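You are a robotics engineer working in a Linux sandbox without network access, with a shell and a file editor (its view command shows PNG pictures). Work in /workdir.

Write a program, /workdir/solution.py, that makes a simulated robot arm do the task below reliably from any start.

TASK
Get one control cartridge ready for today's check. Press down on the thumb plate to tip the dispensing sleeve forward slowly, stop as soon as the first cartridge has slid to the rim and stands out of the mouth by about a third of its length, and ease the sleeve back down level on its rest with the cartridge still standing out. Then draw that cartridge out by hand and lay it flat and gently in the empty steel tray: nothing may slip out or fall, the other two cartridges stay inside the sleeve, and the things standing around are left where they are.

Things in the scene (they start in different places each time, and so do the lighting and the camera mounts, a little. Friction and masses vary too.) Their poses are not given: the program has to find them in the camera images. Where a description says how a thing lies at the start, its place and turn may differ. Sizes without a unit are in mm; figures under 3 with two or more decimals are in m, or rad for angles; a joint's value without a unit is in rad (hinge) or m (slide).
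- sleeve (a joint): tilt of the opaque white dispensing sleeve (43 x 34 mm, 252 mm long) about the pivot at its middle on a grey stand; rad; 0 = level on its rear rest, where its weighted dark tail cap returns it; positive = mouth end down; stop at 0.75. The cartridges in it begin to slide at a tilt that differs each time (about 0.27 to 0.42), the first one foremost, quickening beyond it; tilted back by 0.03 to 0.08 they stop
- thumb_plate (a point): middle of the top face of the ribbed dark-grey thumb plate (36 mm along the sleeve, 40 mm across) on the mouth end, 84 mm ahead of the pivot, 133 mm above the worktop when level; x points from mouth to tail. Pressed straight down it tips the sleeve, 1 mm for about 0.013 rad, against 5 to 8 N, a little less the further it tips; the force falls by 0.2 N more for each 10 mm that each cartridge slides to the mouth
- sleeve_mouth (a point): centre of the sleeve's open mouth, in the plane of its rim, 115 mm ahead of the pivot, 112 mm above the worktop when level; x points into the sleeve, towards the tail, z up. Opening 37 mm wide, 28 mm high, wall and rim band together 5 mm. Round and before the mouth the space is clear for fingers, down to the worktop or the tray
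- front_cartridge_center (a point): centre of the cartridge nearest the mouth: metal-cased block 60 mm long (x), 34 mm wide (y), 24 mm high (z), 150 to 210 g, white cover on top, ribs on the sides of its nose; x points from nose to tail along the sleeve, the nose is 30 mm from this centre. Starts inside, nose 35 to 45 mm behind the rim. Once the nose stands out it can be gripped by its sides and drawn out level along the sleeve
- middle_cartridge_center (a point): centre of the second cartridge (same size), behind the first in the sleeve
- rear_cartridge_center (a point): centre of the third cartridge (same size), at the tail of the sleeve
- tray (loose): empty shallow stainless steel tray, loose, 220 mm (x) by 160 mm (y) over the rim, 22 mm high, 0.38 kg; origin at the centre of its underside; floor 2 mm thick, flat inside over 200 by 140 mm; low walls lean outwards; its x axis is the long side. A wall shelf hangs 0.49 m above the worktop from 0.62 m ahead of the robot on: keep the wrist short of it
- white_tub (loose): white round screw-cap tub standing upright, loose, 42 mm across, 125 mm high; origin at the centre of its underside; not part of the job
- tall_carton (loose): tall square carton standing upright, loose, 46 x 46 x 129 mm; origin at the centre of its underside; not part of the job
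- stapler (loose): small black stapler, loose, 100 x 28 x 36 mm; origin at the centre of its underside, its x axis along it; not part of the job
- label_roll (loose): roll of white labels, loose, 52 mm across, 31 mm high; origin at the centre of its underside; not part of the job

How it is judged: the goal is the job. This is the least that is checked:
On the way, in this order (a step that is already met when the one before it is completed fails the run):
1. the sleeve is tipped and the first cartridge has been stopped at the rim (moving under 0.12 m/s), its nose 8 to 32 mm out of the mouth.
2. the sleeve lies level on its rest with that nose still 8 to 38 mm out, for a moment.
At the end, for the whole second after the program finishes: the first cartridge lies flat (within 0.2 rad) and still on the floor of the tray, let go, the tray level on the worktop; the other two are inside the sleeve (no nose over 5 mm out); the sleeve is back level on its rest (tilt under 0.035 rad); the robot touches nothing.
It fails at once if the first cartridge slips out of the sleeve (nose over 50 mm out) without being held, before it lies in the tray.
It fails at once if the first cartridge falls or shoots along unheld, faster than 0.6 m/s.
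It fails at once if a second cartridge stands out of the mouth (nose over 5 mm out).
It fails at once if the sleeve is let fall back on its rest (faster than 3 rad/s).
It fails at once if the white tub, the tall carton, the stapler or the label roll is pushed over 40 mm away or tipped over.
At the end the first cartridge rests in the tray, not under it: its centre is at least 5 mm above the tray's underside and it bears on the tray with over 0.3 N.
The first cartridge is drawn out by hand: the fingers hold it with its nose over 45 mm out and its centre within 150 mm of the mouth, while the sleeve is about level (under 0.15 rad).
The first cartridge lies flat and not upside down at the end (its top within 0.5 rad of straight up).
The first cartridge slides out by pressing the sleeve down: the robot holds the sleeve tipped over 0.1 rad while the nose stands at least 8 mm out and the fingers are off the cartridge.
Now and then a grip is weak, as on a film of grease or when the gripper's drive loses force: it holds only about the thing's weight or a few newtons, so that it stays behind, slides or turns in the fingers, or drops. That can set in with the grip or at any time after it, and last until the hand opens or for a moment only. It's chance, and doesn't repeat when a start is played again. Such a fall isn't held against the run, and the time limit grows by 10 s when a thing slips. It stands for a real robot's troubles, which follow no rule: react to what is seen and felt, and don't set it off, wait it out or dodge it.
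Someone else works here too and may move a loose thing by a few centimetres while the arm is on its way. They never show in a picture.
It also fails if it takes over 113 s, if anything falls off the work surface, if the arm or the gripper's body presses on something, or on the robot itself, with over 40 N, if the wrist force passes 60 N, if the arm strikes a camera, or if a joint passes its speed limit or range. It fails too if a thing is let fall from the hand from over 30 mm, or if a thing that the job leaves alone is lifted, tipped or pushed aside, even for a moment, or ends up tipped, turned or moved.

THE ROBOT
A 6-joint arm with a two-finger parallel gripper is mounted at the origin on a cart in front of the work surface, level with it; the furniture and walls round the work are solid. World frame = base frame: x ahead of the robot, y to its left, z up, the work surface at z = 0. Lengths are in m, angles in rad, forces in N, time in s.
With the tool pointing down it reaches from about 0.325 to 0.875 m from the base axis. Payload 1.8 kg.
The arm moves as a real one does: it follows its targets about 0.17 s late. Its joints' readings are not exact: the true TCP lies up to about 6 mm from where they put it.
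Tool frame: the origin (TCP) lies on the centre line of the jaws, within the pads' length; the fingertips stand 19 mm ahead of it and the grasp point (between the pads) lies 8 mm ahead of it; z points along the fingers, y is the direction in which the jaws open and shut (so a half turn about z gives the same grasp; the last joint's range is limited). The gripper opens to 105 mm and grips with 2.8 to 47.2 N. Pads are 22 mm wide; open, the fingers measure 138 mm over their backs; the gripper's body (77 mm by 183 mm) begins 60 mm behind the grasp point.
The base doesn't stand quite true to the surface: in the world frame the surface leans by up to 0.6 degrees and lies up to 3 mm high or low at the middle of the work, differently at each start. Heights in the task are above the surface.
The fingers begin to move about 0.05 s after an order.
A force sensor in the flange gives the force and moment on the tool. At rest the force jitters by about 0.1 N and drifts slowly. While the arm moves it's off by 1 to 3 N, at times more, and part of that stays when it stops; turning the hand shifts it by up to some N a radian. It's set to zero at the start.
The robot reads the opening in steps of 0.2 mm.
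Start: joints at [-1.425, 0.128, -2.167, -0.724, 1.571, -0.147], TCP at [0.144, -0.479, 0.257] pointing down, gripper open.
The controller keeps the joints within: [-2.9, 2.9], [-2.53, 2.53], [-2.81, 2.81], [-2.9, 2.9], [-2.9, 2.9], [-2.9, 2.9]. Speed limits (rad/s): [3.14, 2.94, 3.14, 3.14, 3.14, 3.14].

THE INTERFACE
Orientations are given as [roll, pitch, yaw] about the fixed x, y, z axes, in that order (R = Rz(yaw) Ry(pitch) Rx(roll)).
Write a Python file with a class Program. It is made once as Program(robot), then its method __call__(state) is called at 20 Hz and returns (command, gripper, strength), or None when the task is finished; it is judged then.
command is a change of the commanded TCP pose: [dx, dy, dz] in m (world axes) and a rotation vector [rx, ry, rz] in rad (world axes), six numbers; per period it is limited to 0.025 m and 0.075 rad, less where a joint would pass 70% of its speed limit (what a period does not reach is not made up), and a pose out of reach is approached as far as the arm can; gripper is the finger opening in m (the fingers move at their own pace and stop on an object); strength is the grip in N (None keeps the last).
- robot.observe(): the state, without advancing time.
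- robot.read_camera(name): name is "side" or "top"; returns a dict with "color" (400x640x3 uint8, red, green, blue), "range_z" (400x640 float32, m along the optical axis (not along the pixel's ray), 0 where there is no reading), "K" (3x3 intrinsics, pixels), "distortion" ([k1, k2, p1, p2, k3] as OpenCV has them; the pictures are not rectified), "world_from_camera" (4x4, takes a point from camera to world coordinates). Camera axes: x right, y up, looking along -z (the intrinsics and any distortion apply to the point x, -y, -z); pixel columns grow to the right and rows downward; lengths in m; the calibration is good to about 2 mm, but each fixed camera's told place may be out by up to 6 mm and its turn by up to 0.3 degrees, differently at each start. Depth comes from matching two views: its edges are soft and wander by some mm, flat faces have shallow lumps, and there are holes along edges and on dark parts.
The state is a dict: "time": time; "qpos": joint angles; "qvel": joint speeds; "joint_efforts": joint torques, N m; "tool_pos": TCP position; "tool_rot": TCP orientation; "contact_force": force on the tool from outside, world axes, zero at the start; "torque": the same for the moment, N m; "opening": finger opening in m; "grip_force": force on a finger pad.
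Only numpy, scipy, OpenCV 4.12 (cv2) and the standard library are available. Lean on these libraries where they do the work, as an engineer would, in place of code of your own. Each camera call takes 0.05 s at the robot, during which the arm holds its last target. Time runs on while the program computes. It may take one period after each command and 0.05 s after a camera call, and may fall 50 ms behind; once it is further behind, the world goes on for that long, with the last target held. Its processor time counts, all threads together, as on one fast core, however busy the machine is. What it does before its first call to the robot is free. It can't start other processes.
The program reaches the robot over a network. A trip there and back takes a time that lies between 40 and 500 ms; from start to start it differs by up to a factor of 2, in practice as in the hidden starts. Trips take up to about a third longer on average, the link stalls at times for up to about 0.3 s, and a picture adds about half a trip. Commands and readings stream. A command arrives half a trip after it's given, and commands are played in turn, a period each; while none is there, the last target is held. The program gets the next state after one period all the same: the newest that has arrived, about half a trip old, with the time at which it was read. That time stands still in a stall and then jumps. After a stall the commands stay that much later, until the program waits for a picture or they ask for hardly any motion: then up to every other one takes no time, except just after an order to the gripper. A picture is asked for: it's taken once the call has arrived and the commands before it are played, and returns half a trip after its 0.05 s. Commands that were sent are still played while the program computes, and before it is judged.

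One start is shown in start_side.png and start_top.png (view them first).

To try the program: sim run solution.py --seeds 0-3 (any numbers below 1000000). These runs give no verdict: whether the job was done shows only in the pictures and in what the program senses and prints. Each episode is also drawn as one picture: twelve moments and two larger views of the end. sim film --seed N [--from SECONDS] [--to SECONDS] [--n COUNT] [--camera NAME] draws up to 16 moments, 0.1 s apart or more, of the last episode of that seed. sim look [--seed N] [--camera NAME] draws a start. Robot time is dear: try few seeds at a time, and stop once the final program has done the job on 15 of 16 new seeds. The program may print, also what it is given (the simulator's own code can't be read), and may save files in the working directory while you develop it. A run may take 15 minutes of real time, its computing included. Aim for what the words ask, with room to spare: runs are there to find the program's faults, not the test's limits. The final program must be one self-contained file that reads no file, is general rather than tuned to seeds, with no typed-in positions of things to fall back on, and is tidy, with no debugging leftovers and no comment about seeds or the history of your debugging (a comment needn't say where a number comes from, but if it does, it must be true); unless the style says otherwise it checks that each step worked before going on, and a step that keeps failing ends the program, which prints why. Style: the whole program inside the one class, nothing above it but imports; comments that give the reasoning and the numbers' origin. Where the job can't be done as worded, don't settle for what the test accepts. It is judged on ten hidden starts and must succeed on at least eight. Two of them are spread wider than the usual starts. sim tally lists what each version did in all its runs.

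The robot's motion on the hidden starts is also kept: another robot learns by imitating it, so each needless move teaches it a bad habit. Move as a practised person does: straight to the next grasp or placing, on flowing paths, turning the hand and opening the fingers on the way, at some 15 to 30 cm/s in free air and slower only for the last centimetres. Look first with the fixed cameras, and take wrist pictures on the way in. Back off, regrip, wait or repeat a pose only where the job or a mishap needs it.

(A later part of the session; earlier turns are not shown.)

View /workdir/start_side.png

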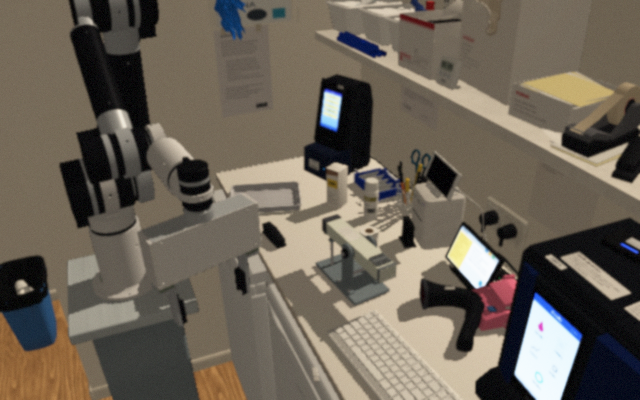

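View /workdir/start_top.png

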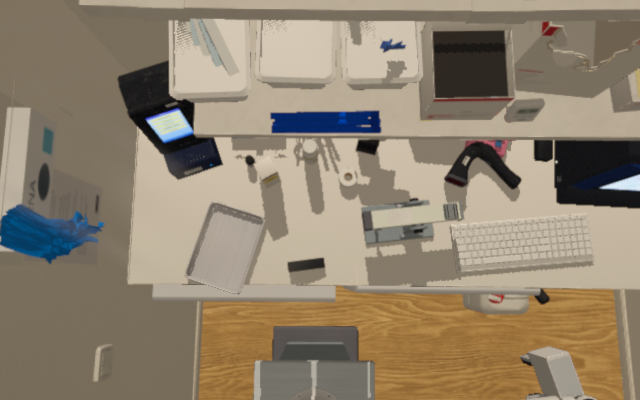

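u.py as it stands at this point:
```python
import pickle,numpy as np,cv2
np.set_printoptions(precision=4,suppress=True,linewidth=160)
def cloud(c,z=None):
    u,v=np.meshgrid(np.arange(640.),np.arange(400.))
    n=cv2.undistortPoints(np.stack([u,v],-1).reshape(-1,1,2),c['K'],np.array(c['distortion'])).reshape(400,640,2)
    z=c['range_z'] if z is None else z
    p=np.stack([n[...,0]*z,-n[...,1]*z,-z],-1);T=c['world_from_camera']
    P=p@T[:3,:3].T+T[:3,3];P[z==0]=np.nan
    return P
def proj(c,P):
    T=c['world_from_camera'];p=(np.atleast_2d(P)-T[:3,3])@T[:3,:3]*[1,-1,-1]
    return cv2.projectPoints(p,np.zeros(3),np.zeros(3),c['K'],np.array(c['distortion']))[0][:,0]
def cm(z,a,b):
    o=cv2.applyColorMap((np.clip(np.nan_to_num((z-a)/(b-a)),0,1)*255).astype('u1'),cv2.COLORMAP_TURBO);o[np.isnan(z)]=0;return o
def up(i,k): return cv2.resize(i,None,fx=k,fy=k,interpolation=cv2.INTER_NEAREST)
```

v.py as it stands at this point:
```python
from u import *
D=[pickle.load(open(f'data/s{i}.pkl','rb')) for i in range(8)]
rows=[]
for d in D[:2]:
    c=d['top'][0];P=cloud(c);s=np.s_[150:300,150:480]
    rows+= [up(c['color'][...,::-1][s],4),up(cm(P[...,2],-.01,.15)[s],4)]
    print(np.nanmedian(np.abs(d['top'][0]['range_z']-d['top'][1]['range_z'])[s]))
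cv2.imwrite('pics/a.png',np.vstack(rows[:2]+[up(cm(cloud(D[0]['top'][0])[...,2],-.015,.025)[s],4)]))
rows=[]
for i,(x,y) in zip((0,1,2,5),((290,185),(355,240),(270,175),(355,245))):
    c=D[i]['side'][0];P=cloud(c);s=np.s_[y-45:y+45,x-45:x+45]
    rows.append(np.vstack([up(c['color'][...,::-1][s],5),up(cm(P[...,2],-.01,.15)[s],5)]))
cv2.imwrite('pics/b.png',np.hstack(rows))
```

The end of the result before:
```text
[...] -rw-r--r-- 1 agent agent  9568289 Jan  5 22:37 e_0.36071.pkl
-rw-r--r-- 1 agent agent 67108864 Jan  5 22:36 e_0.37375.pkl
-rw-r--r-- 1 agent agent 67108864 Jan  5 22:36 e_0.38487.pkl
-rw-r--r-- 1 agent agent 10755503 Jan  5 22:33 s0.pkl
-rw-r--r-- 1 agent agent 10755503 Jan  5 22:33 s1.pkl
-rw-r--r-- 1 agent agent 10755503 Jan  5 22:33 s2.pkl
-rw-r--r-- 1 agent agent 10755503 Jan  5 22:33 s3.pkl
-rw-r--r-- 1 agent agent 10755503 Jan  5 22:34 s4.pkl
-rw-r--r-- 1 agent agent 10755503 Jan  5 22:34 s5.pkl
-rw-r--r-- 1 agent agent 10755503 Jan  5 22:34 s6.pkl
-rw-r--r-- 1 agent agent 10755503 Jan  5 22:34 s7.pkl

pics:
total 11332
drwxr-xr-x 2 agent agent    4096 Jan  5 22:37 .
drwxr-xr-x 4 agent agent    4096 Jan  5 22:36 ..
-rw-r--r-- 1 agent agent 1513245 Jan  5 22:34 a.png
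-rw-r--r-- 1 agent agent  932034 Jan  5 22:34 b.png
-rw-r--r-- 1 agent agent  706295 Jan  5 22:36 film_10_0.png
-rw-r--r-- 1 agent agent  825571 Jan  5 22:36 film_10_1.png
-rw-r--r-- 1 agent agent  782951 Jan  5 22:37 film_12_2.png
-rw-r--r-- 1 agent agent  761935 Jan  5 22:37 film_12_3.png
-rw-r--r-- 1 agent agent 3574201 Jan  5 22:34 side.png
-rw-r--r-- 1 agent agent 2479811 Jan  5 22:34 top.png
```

```bash
cd /workdir; cat >> u.py <<'E'
def load(f):
    o=[]
    with open(f,'rb') as h:
        try:
            while 1:o.append(pickle.load(h))
        except Exception: pass
    return o
def plot(t,ys,W=1500,H=330,title='',yl=None):
    im=np.full((H,W,3),255,'u1');t=np.array(t);ys=[np.array(y,float) for y in ys]
    lo,hi=yl or (min(np.nanmin(y) for y in ys),max(np.nanmax(y) for y in ys)+1e-9)
    X=lambda x:60+(x-t[0])/(t[-1]-t[0])*(W-70);Y=lambda y:H-20-(y-lo)/(hi-lo)*(H-30)
    def ticks(a,b,n):
        s=10**np.floor(np.log10((b-a)/n));s*=min(k for k in(1,2,5,10) if k*s>=(b-a)/n);return np.arange(np.ceil(a/s)*s,b,s)
    for v in ticks(lo,hi,12): cv2.line(im,(60,int(Y(v))),(W,int(Y(v))),(220,)*3);cv2.putText(im,'%.4g'%round(v,6),(2,int(Y(v))+4),0,.4,(0,0,0))
    for v in ticks(t[0],t[-1],30): cv2.line(im,(int(X(v)),0),(int(X(v)),H-20),(220,)*3);cv2.putText(im,'%.4g'%v,(int(X(v))-8,H-5),0,.4,(0,0,0))
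    for y,c in zip(ys,[(0,0,220),(0,160,0),(220,0,0),(0,0,0),(200,0,200)]):
        k=np.isfinite(y);cv2.polylines(im,[np.c_[X(t[k]),np.clip(Y(y[k]),-5,H+5)].astype('i4')],False,c,1,cv2.LINE_AA)
    cv2.putText(im,title,(70,20),0,.6,(0,0,0));return im
E
cat > v.py <<'E'
from u import *
o=[]
for k in (35704,36071,37375,38487):
    L=load(f'data/e_0.{k}.pkl');S=[v for n,v in L if n=='st'];t=[s['time'] for s in S]
    o.append(plot(t,np.array([s['contact_force'] for s in S]).T,title=str(k),H=400 if k<37000 else 250))
    o.append(plot(t,[[s['tool_pos'][2] for s in S],[s['cmd'][2] for s in S]],H=150,yl=(.1,.17)))
cv2.imwrite('pics/a.png',np.vstack(o))
E
python3 v.py
```

View /workdir/pics/a.png

View /workdir/pics/film_12_3.png

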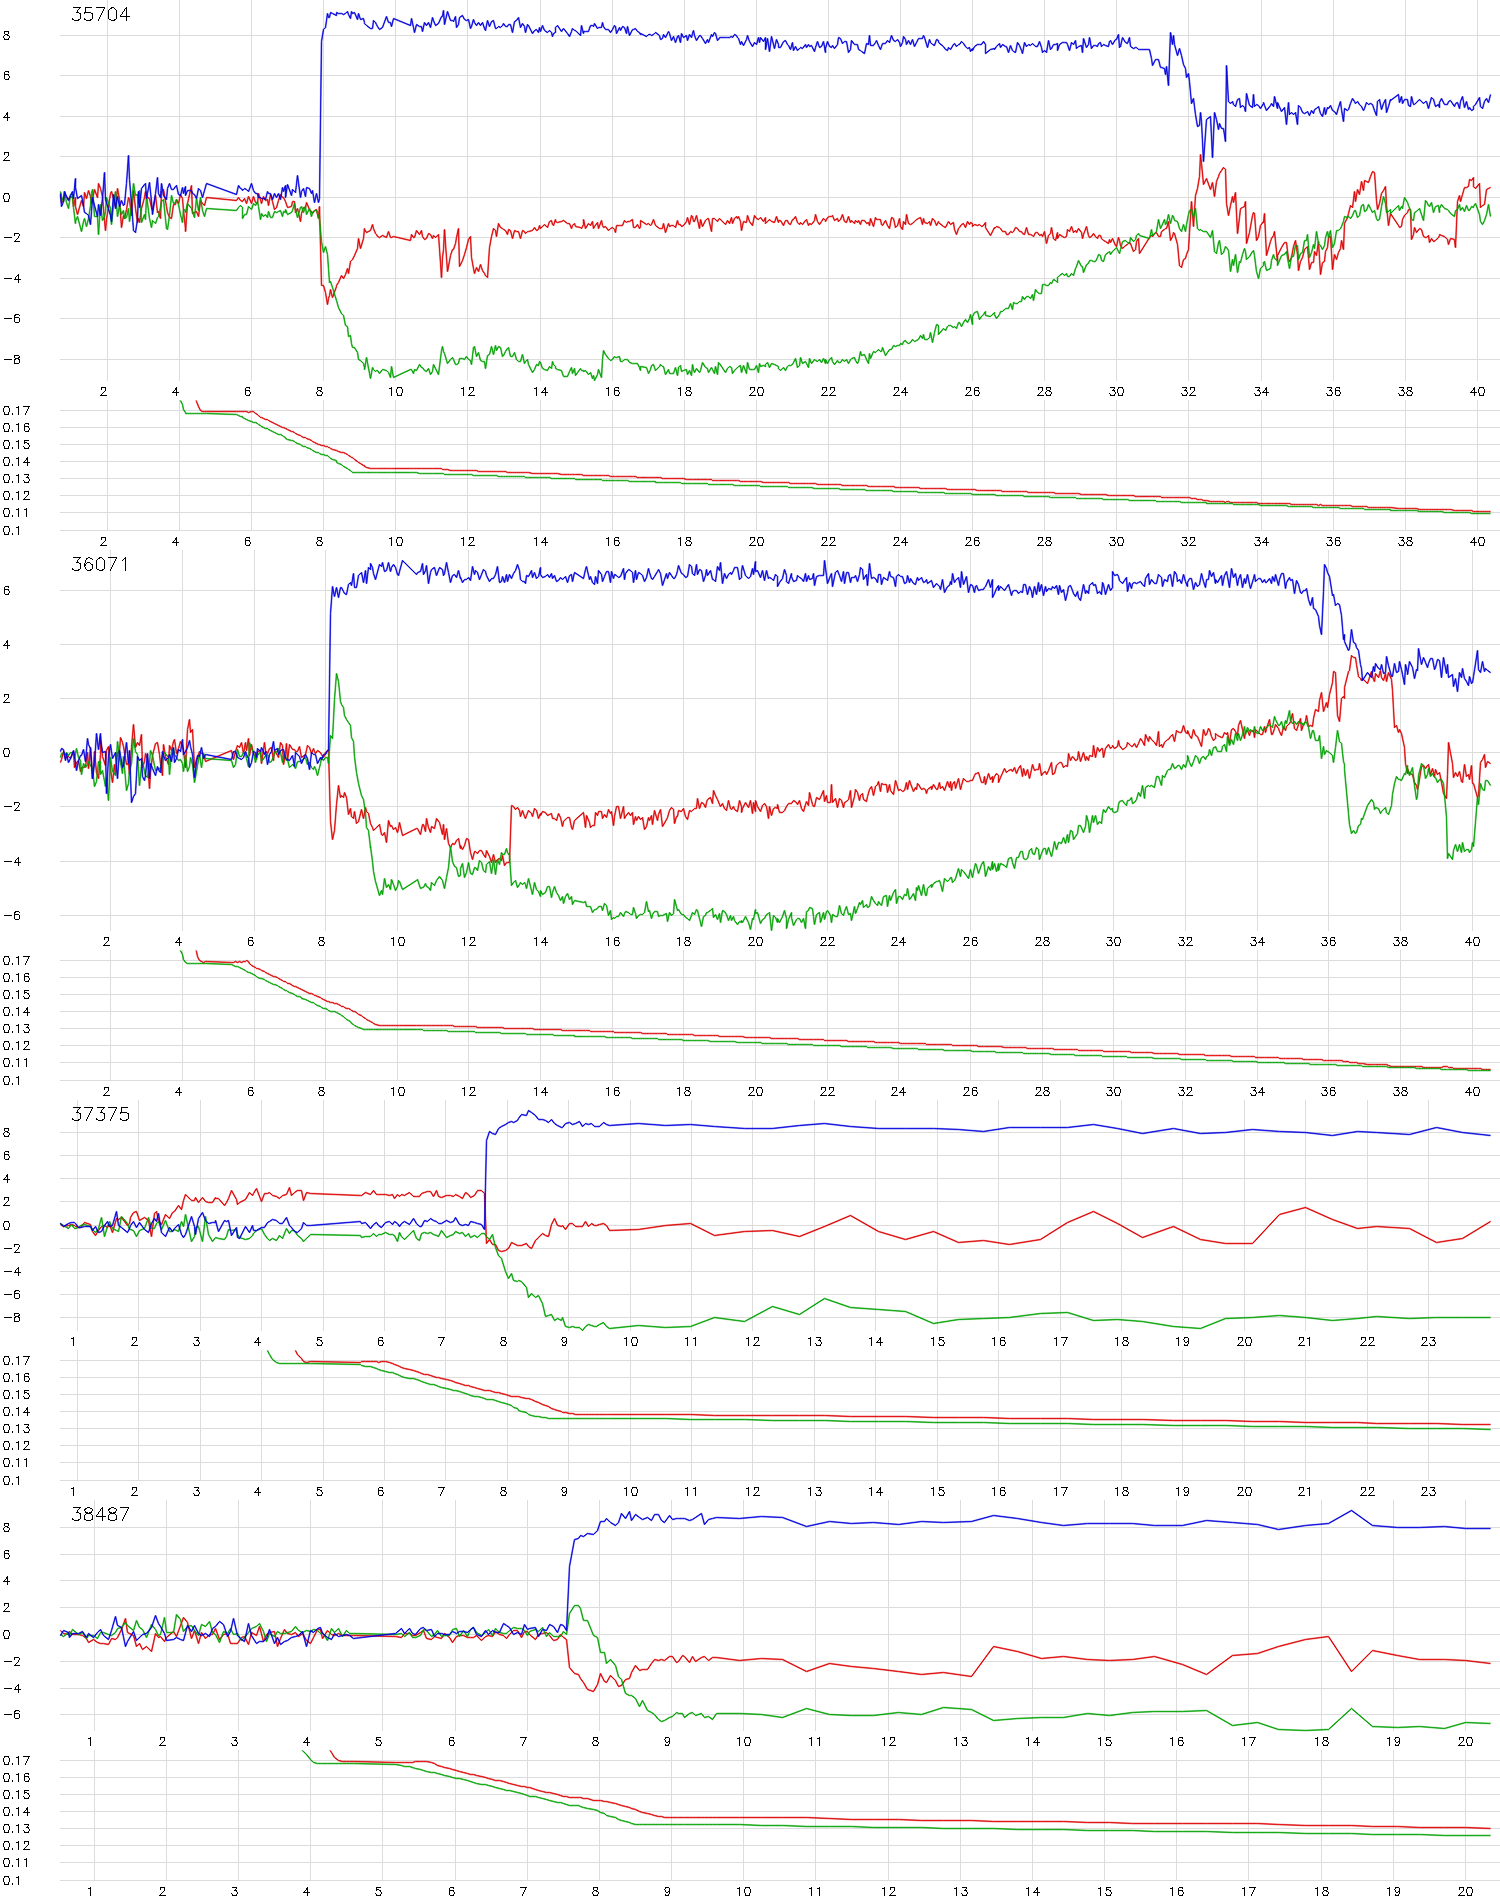

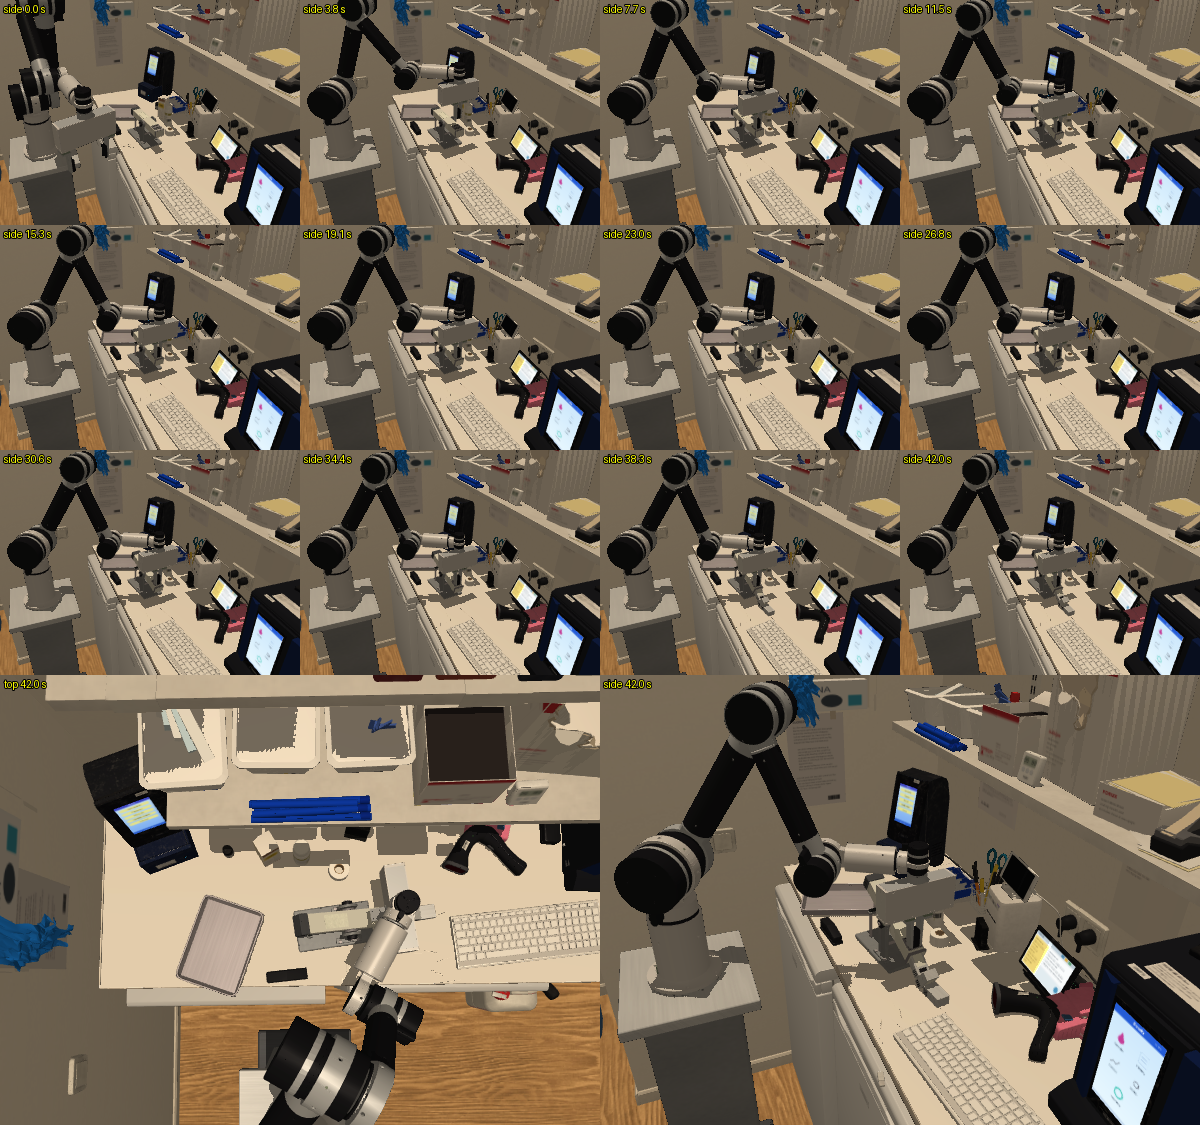

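```bash
cd /workdir; cat > v.py <<'E'
from u import *
o=[]
for k,(ta,tb),z0 in ((35704,(27,34),.1495),(36071,(31,38),.1453)):
    L=load(f'data/e_0.{k}.pkl');pv,a,pl=[v for n,v in L if n=='sl'][0]
    for A,B in ((9,tb),(ta,tb)):
        S=[v for n,v in L if n=='st' and A<v['time']<B];t=[s['time'] for s in S]
        F=np.array([s['contact_force'] for s in S]);z=np.array([s['tool_pos'][2] for s in S]);h=z-z0+.021
        Fa=F[:,:2]@a
        o.append(plot(t,[F[:,2],F[:,2]-Fa*h/.078],title=str(k),H=300))
    o.append(plot(t,np.array([s['torque'] for s in S]).T,H=180))
    o.append(plot(t,[[1e3*(s['tool_pos'][2]-s['cmd'][2]) for s in S]],H=150))
cv2.imwrite('pics/a.png',np.vstack(o))
E
python3 v.py; sim film --seed 3 --from 34.5 --to 36 --n 16 --camera side
```

View /workdir/pics/a.png

```text
picture: /workdir/pics/part_0_3.png
```

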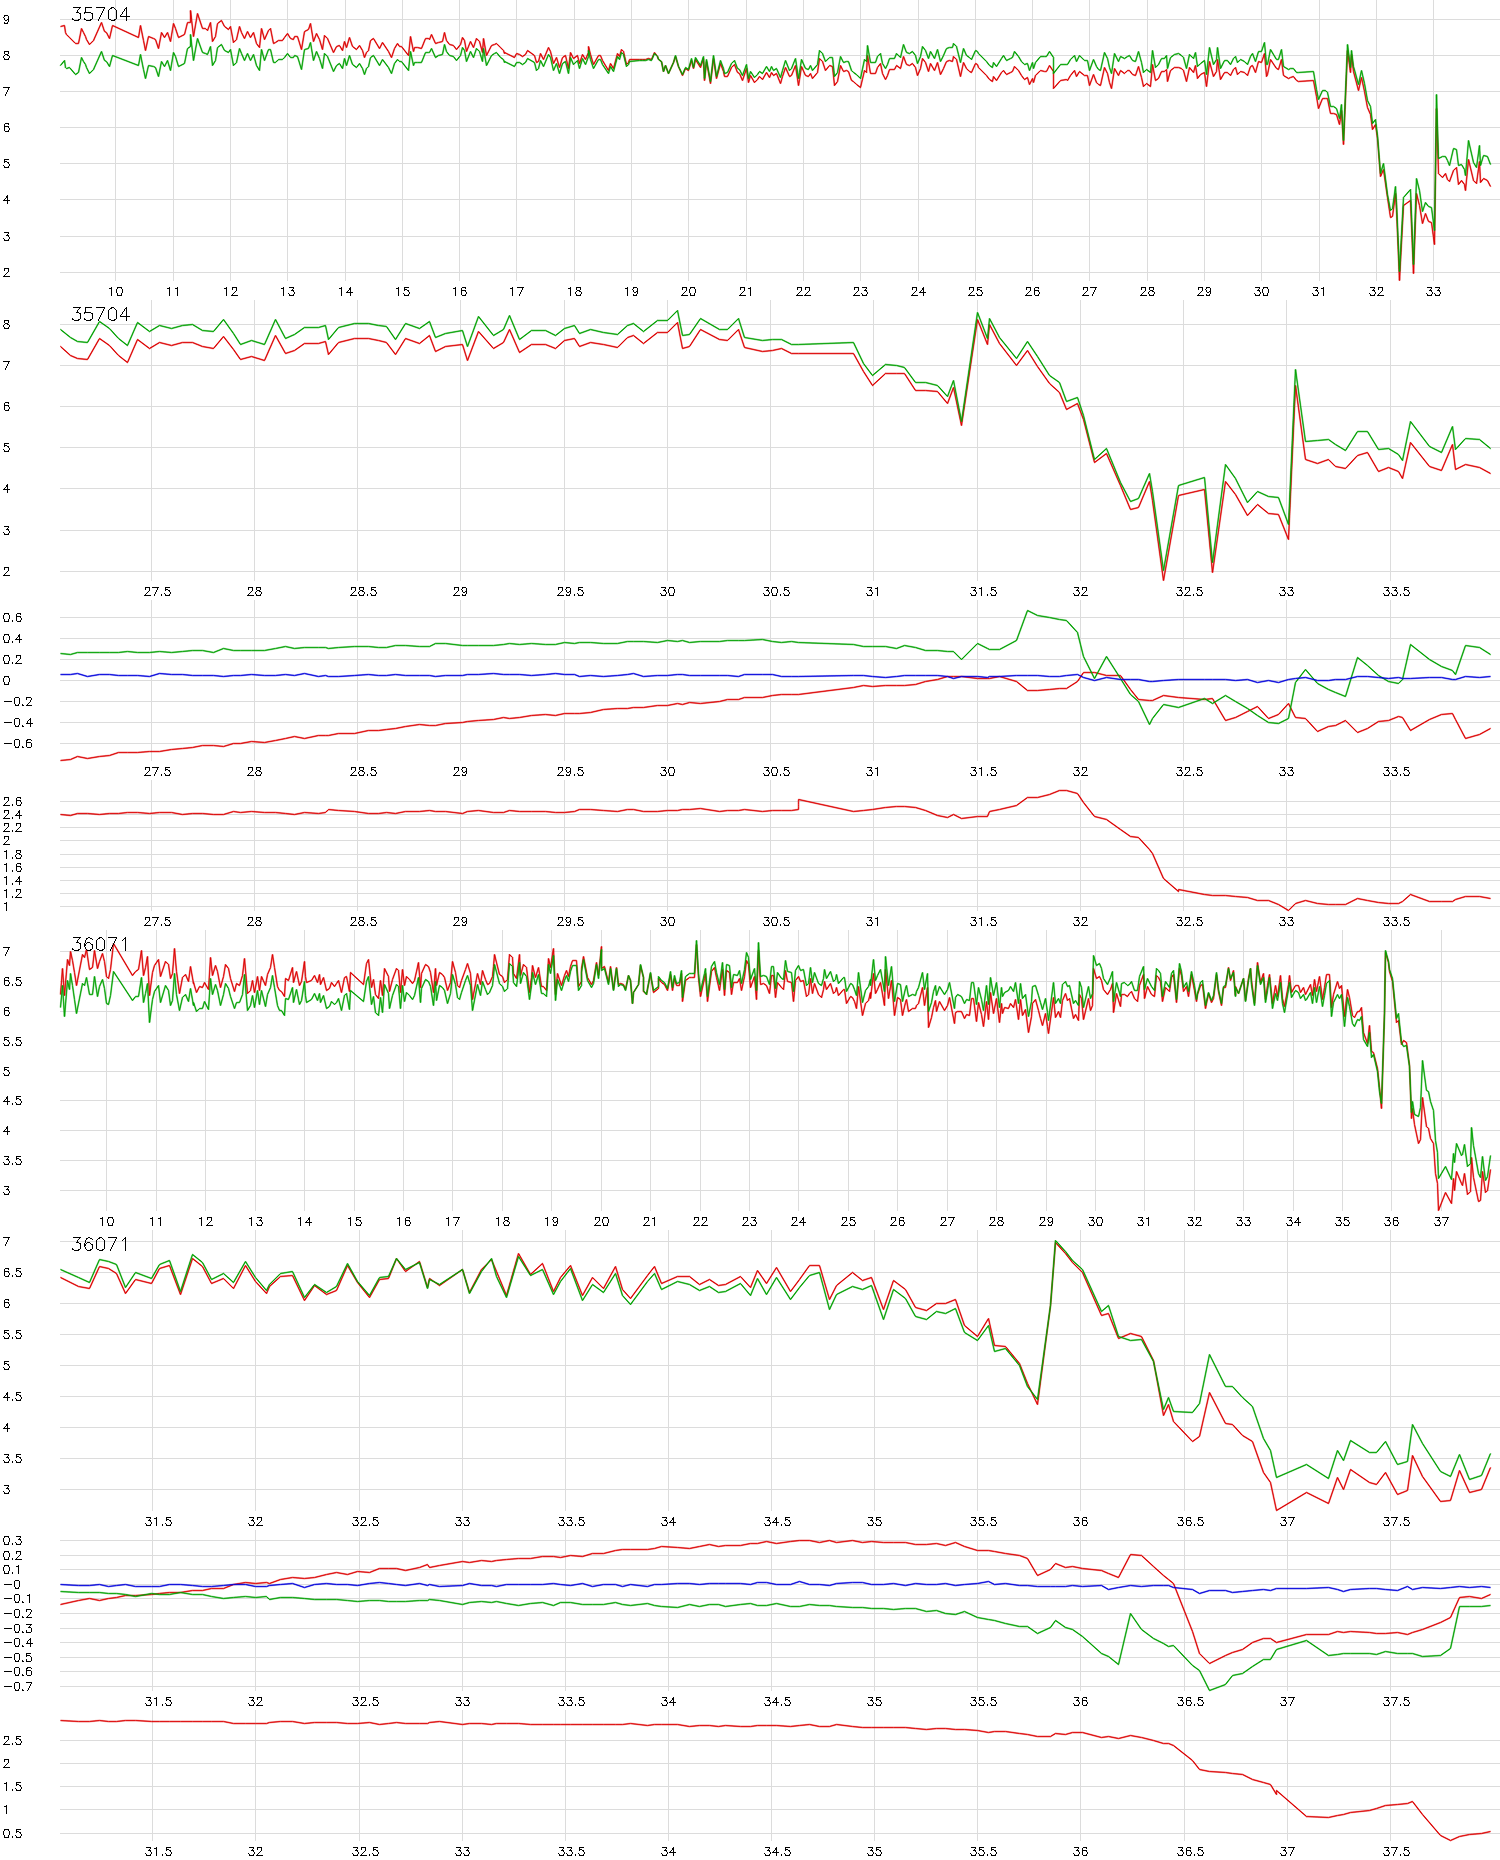

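```bash
cd /workdir; cat > v.py <<'E'
from u import *
from scipy.spatial.transform import Rotation as Rot
o=[]
for k in (35704,36071,37375,38487):
    L=load(f'data/e_0.{k}.pkl');S=[v for n,v in L if n=='st']
    if k<37000:
        t=np.array([s['time'] for s in S if s['time']>11]);d=np.diff(t);print('gaps',d[d>.09],len(d)); lag=np.arange(len(t))*.05-t;lag-=lag.min();print(np.percentile(lag,[10,50,90,99]))
    F=np.array([s['contact_force'] for s in S if 6<s['time']<7.4]);print(F.std(0))
    col=[]
    for n,i in(('top',1),('side',1),('side',-1)):
        c=[v for m,v in L if m==n][i];P=cloud(c);st=c['st'];x,y=proj(c,st['tool_pos']+[0,0,.03])[0].astype(int)
        s=np.s_[y-55:y+55,x-55:x+55];col+=[up(c['color'][...,::-1][s],4)]
        if n=='top':col+=[up(cm(P[...,2],.1,.4)[s],4)]
    o.append(np.vstack(col))
cv2.imwrite('pics/a.png',np.hstack(o))
o=[]
for k in (35704,36071,37375,38487):
    L=load(f'data/e_0.{k}.pkl');ims=[np.full((450,600,3),255,'u1') for i in range(3)]
    for n,cl in(('top',(0,0,255)),('side',(255,0,0))):
        c=[v for m,v in L if m==n][1];st=c['st'];Q=(cloud(c).reshape(-1,3)-st['tool_pos'])@Rot.from_euler('xyz',st['tool_rot']).as_matrix()
        Q=Q[(abs(Q[:,0])<.11)&(abs(Q[:,1])<.12)&(abs(Q[:,2]+.04)<.11)]
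        for im,(a,b) in zip(ims,((0,2),(1,2),(1,0))):
            im[(225+2000*(Q[:,b]+.04*(b==2))).astype(int),(300+2000*Q[:,a]).astype(int)]=cl
    for im in ims: im[25::40]&=220;im[:,20::40]&=220
    o.append(np.hstack(ims))
cv2.imwrite('pics/b.png',np.vstack(o))
d=pickle.load(open('data/s0.pkl','rb'))
cv2.imwrite('pics/c.png',np.vstack([np.hstack([up(cm(cv2.GaussianBlur(np.nan_to_num(cloud(c)[...,2]),(0,0),1.5),-.01,.015)[130:330,180:460],2) for c in d[n]]) for n in('top','side')]))
E
python3 v.py
```

View /workdir/pics/a.png

View /workdir/pics/b.png

View /workdir/pics/c.png

```text
gaps [0.1    0.1    0.1083 0.1083 0.1166 0.1583 0.1083 0.0916 0.1    0.175  0.0916 0.0916 0.1417 0.125  0.1083 0.0917 0.2667 0.125  0.0917 0.0917 0.1    0.2083
 0.0917 0.0917 0.1083 0.1083] 587
[0.     0.0166 0.05   0.1177]
[0.3129 0.2342 0.2558]
gaps [0.1    0.0916 0.1    0.2584 0.1    0.0917 0.0917 0.0917 0.0917 0.1    0.0917 0.0917 0.1083 0.0917 0.0917 0.1083 0.0917 0.0917 0.1417 0.1083 0.0917 0.1
 0.1    0.0917] 589
[0.     0.0083 0.0417 0.0667]
[0.2221 0.1846 0.2088]
[0.1757 0.2424 0.1964]
[0.2051 0.2268 0.263 ]
```

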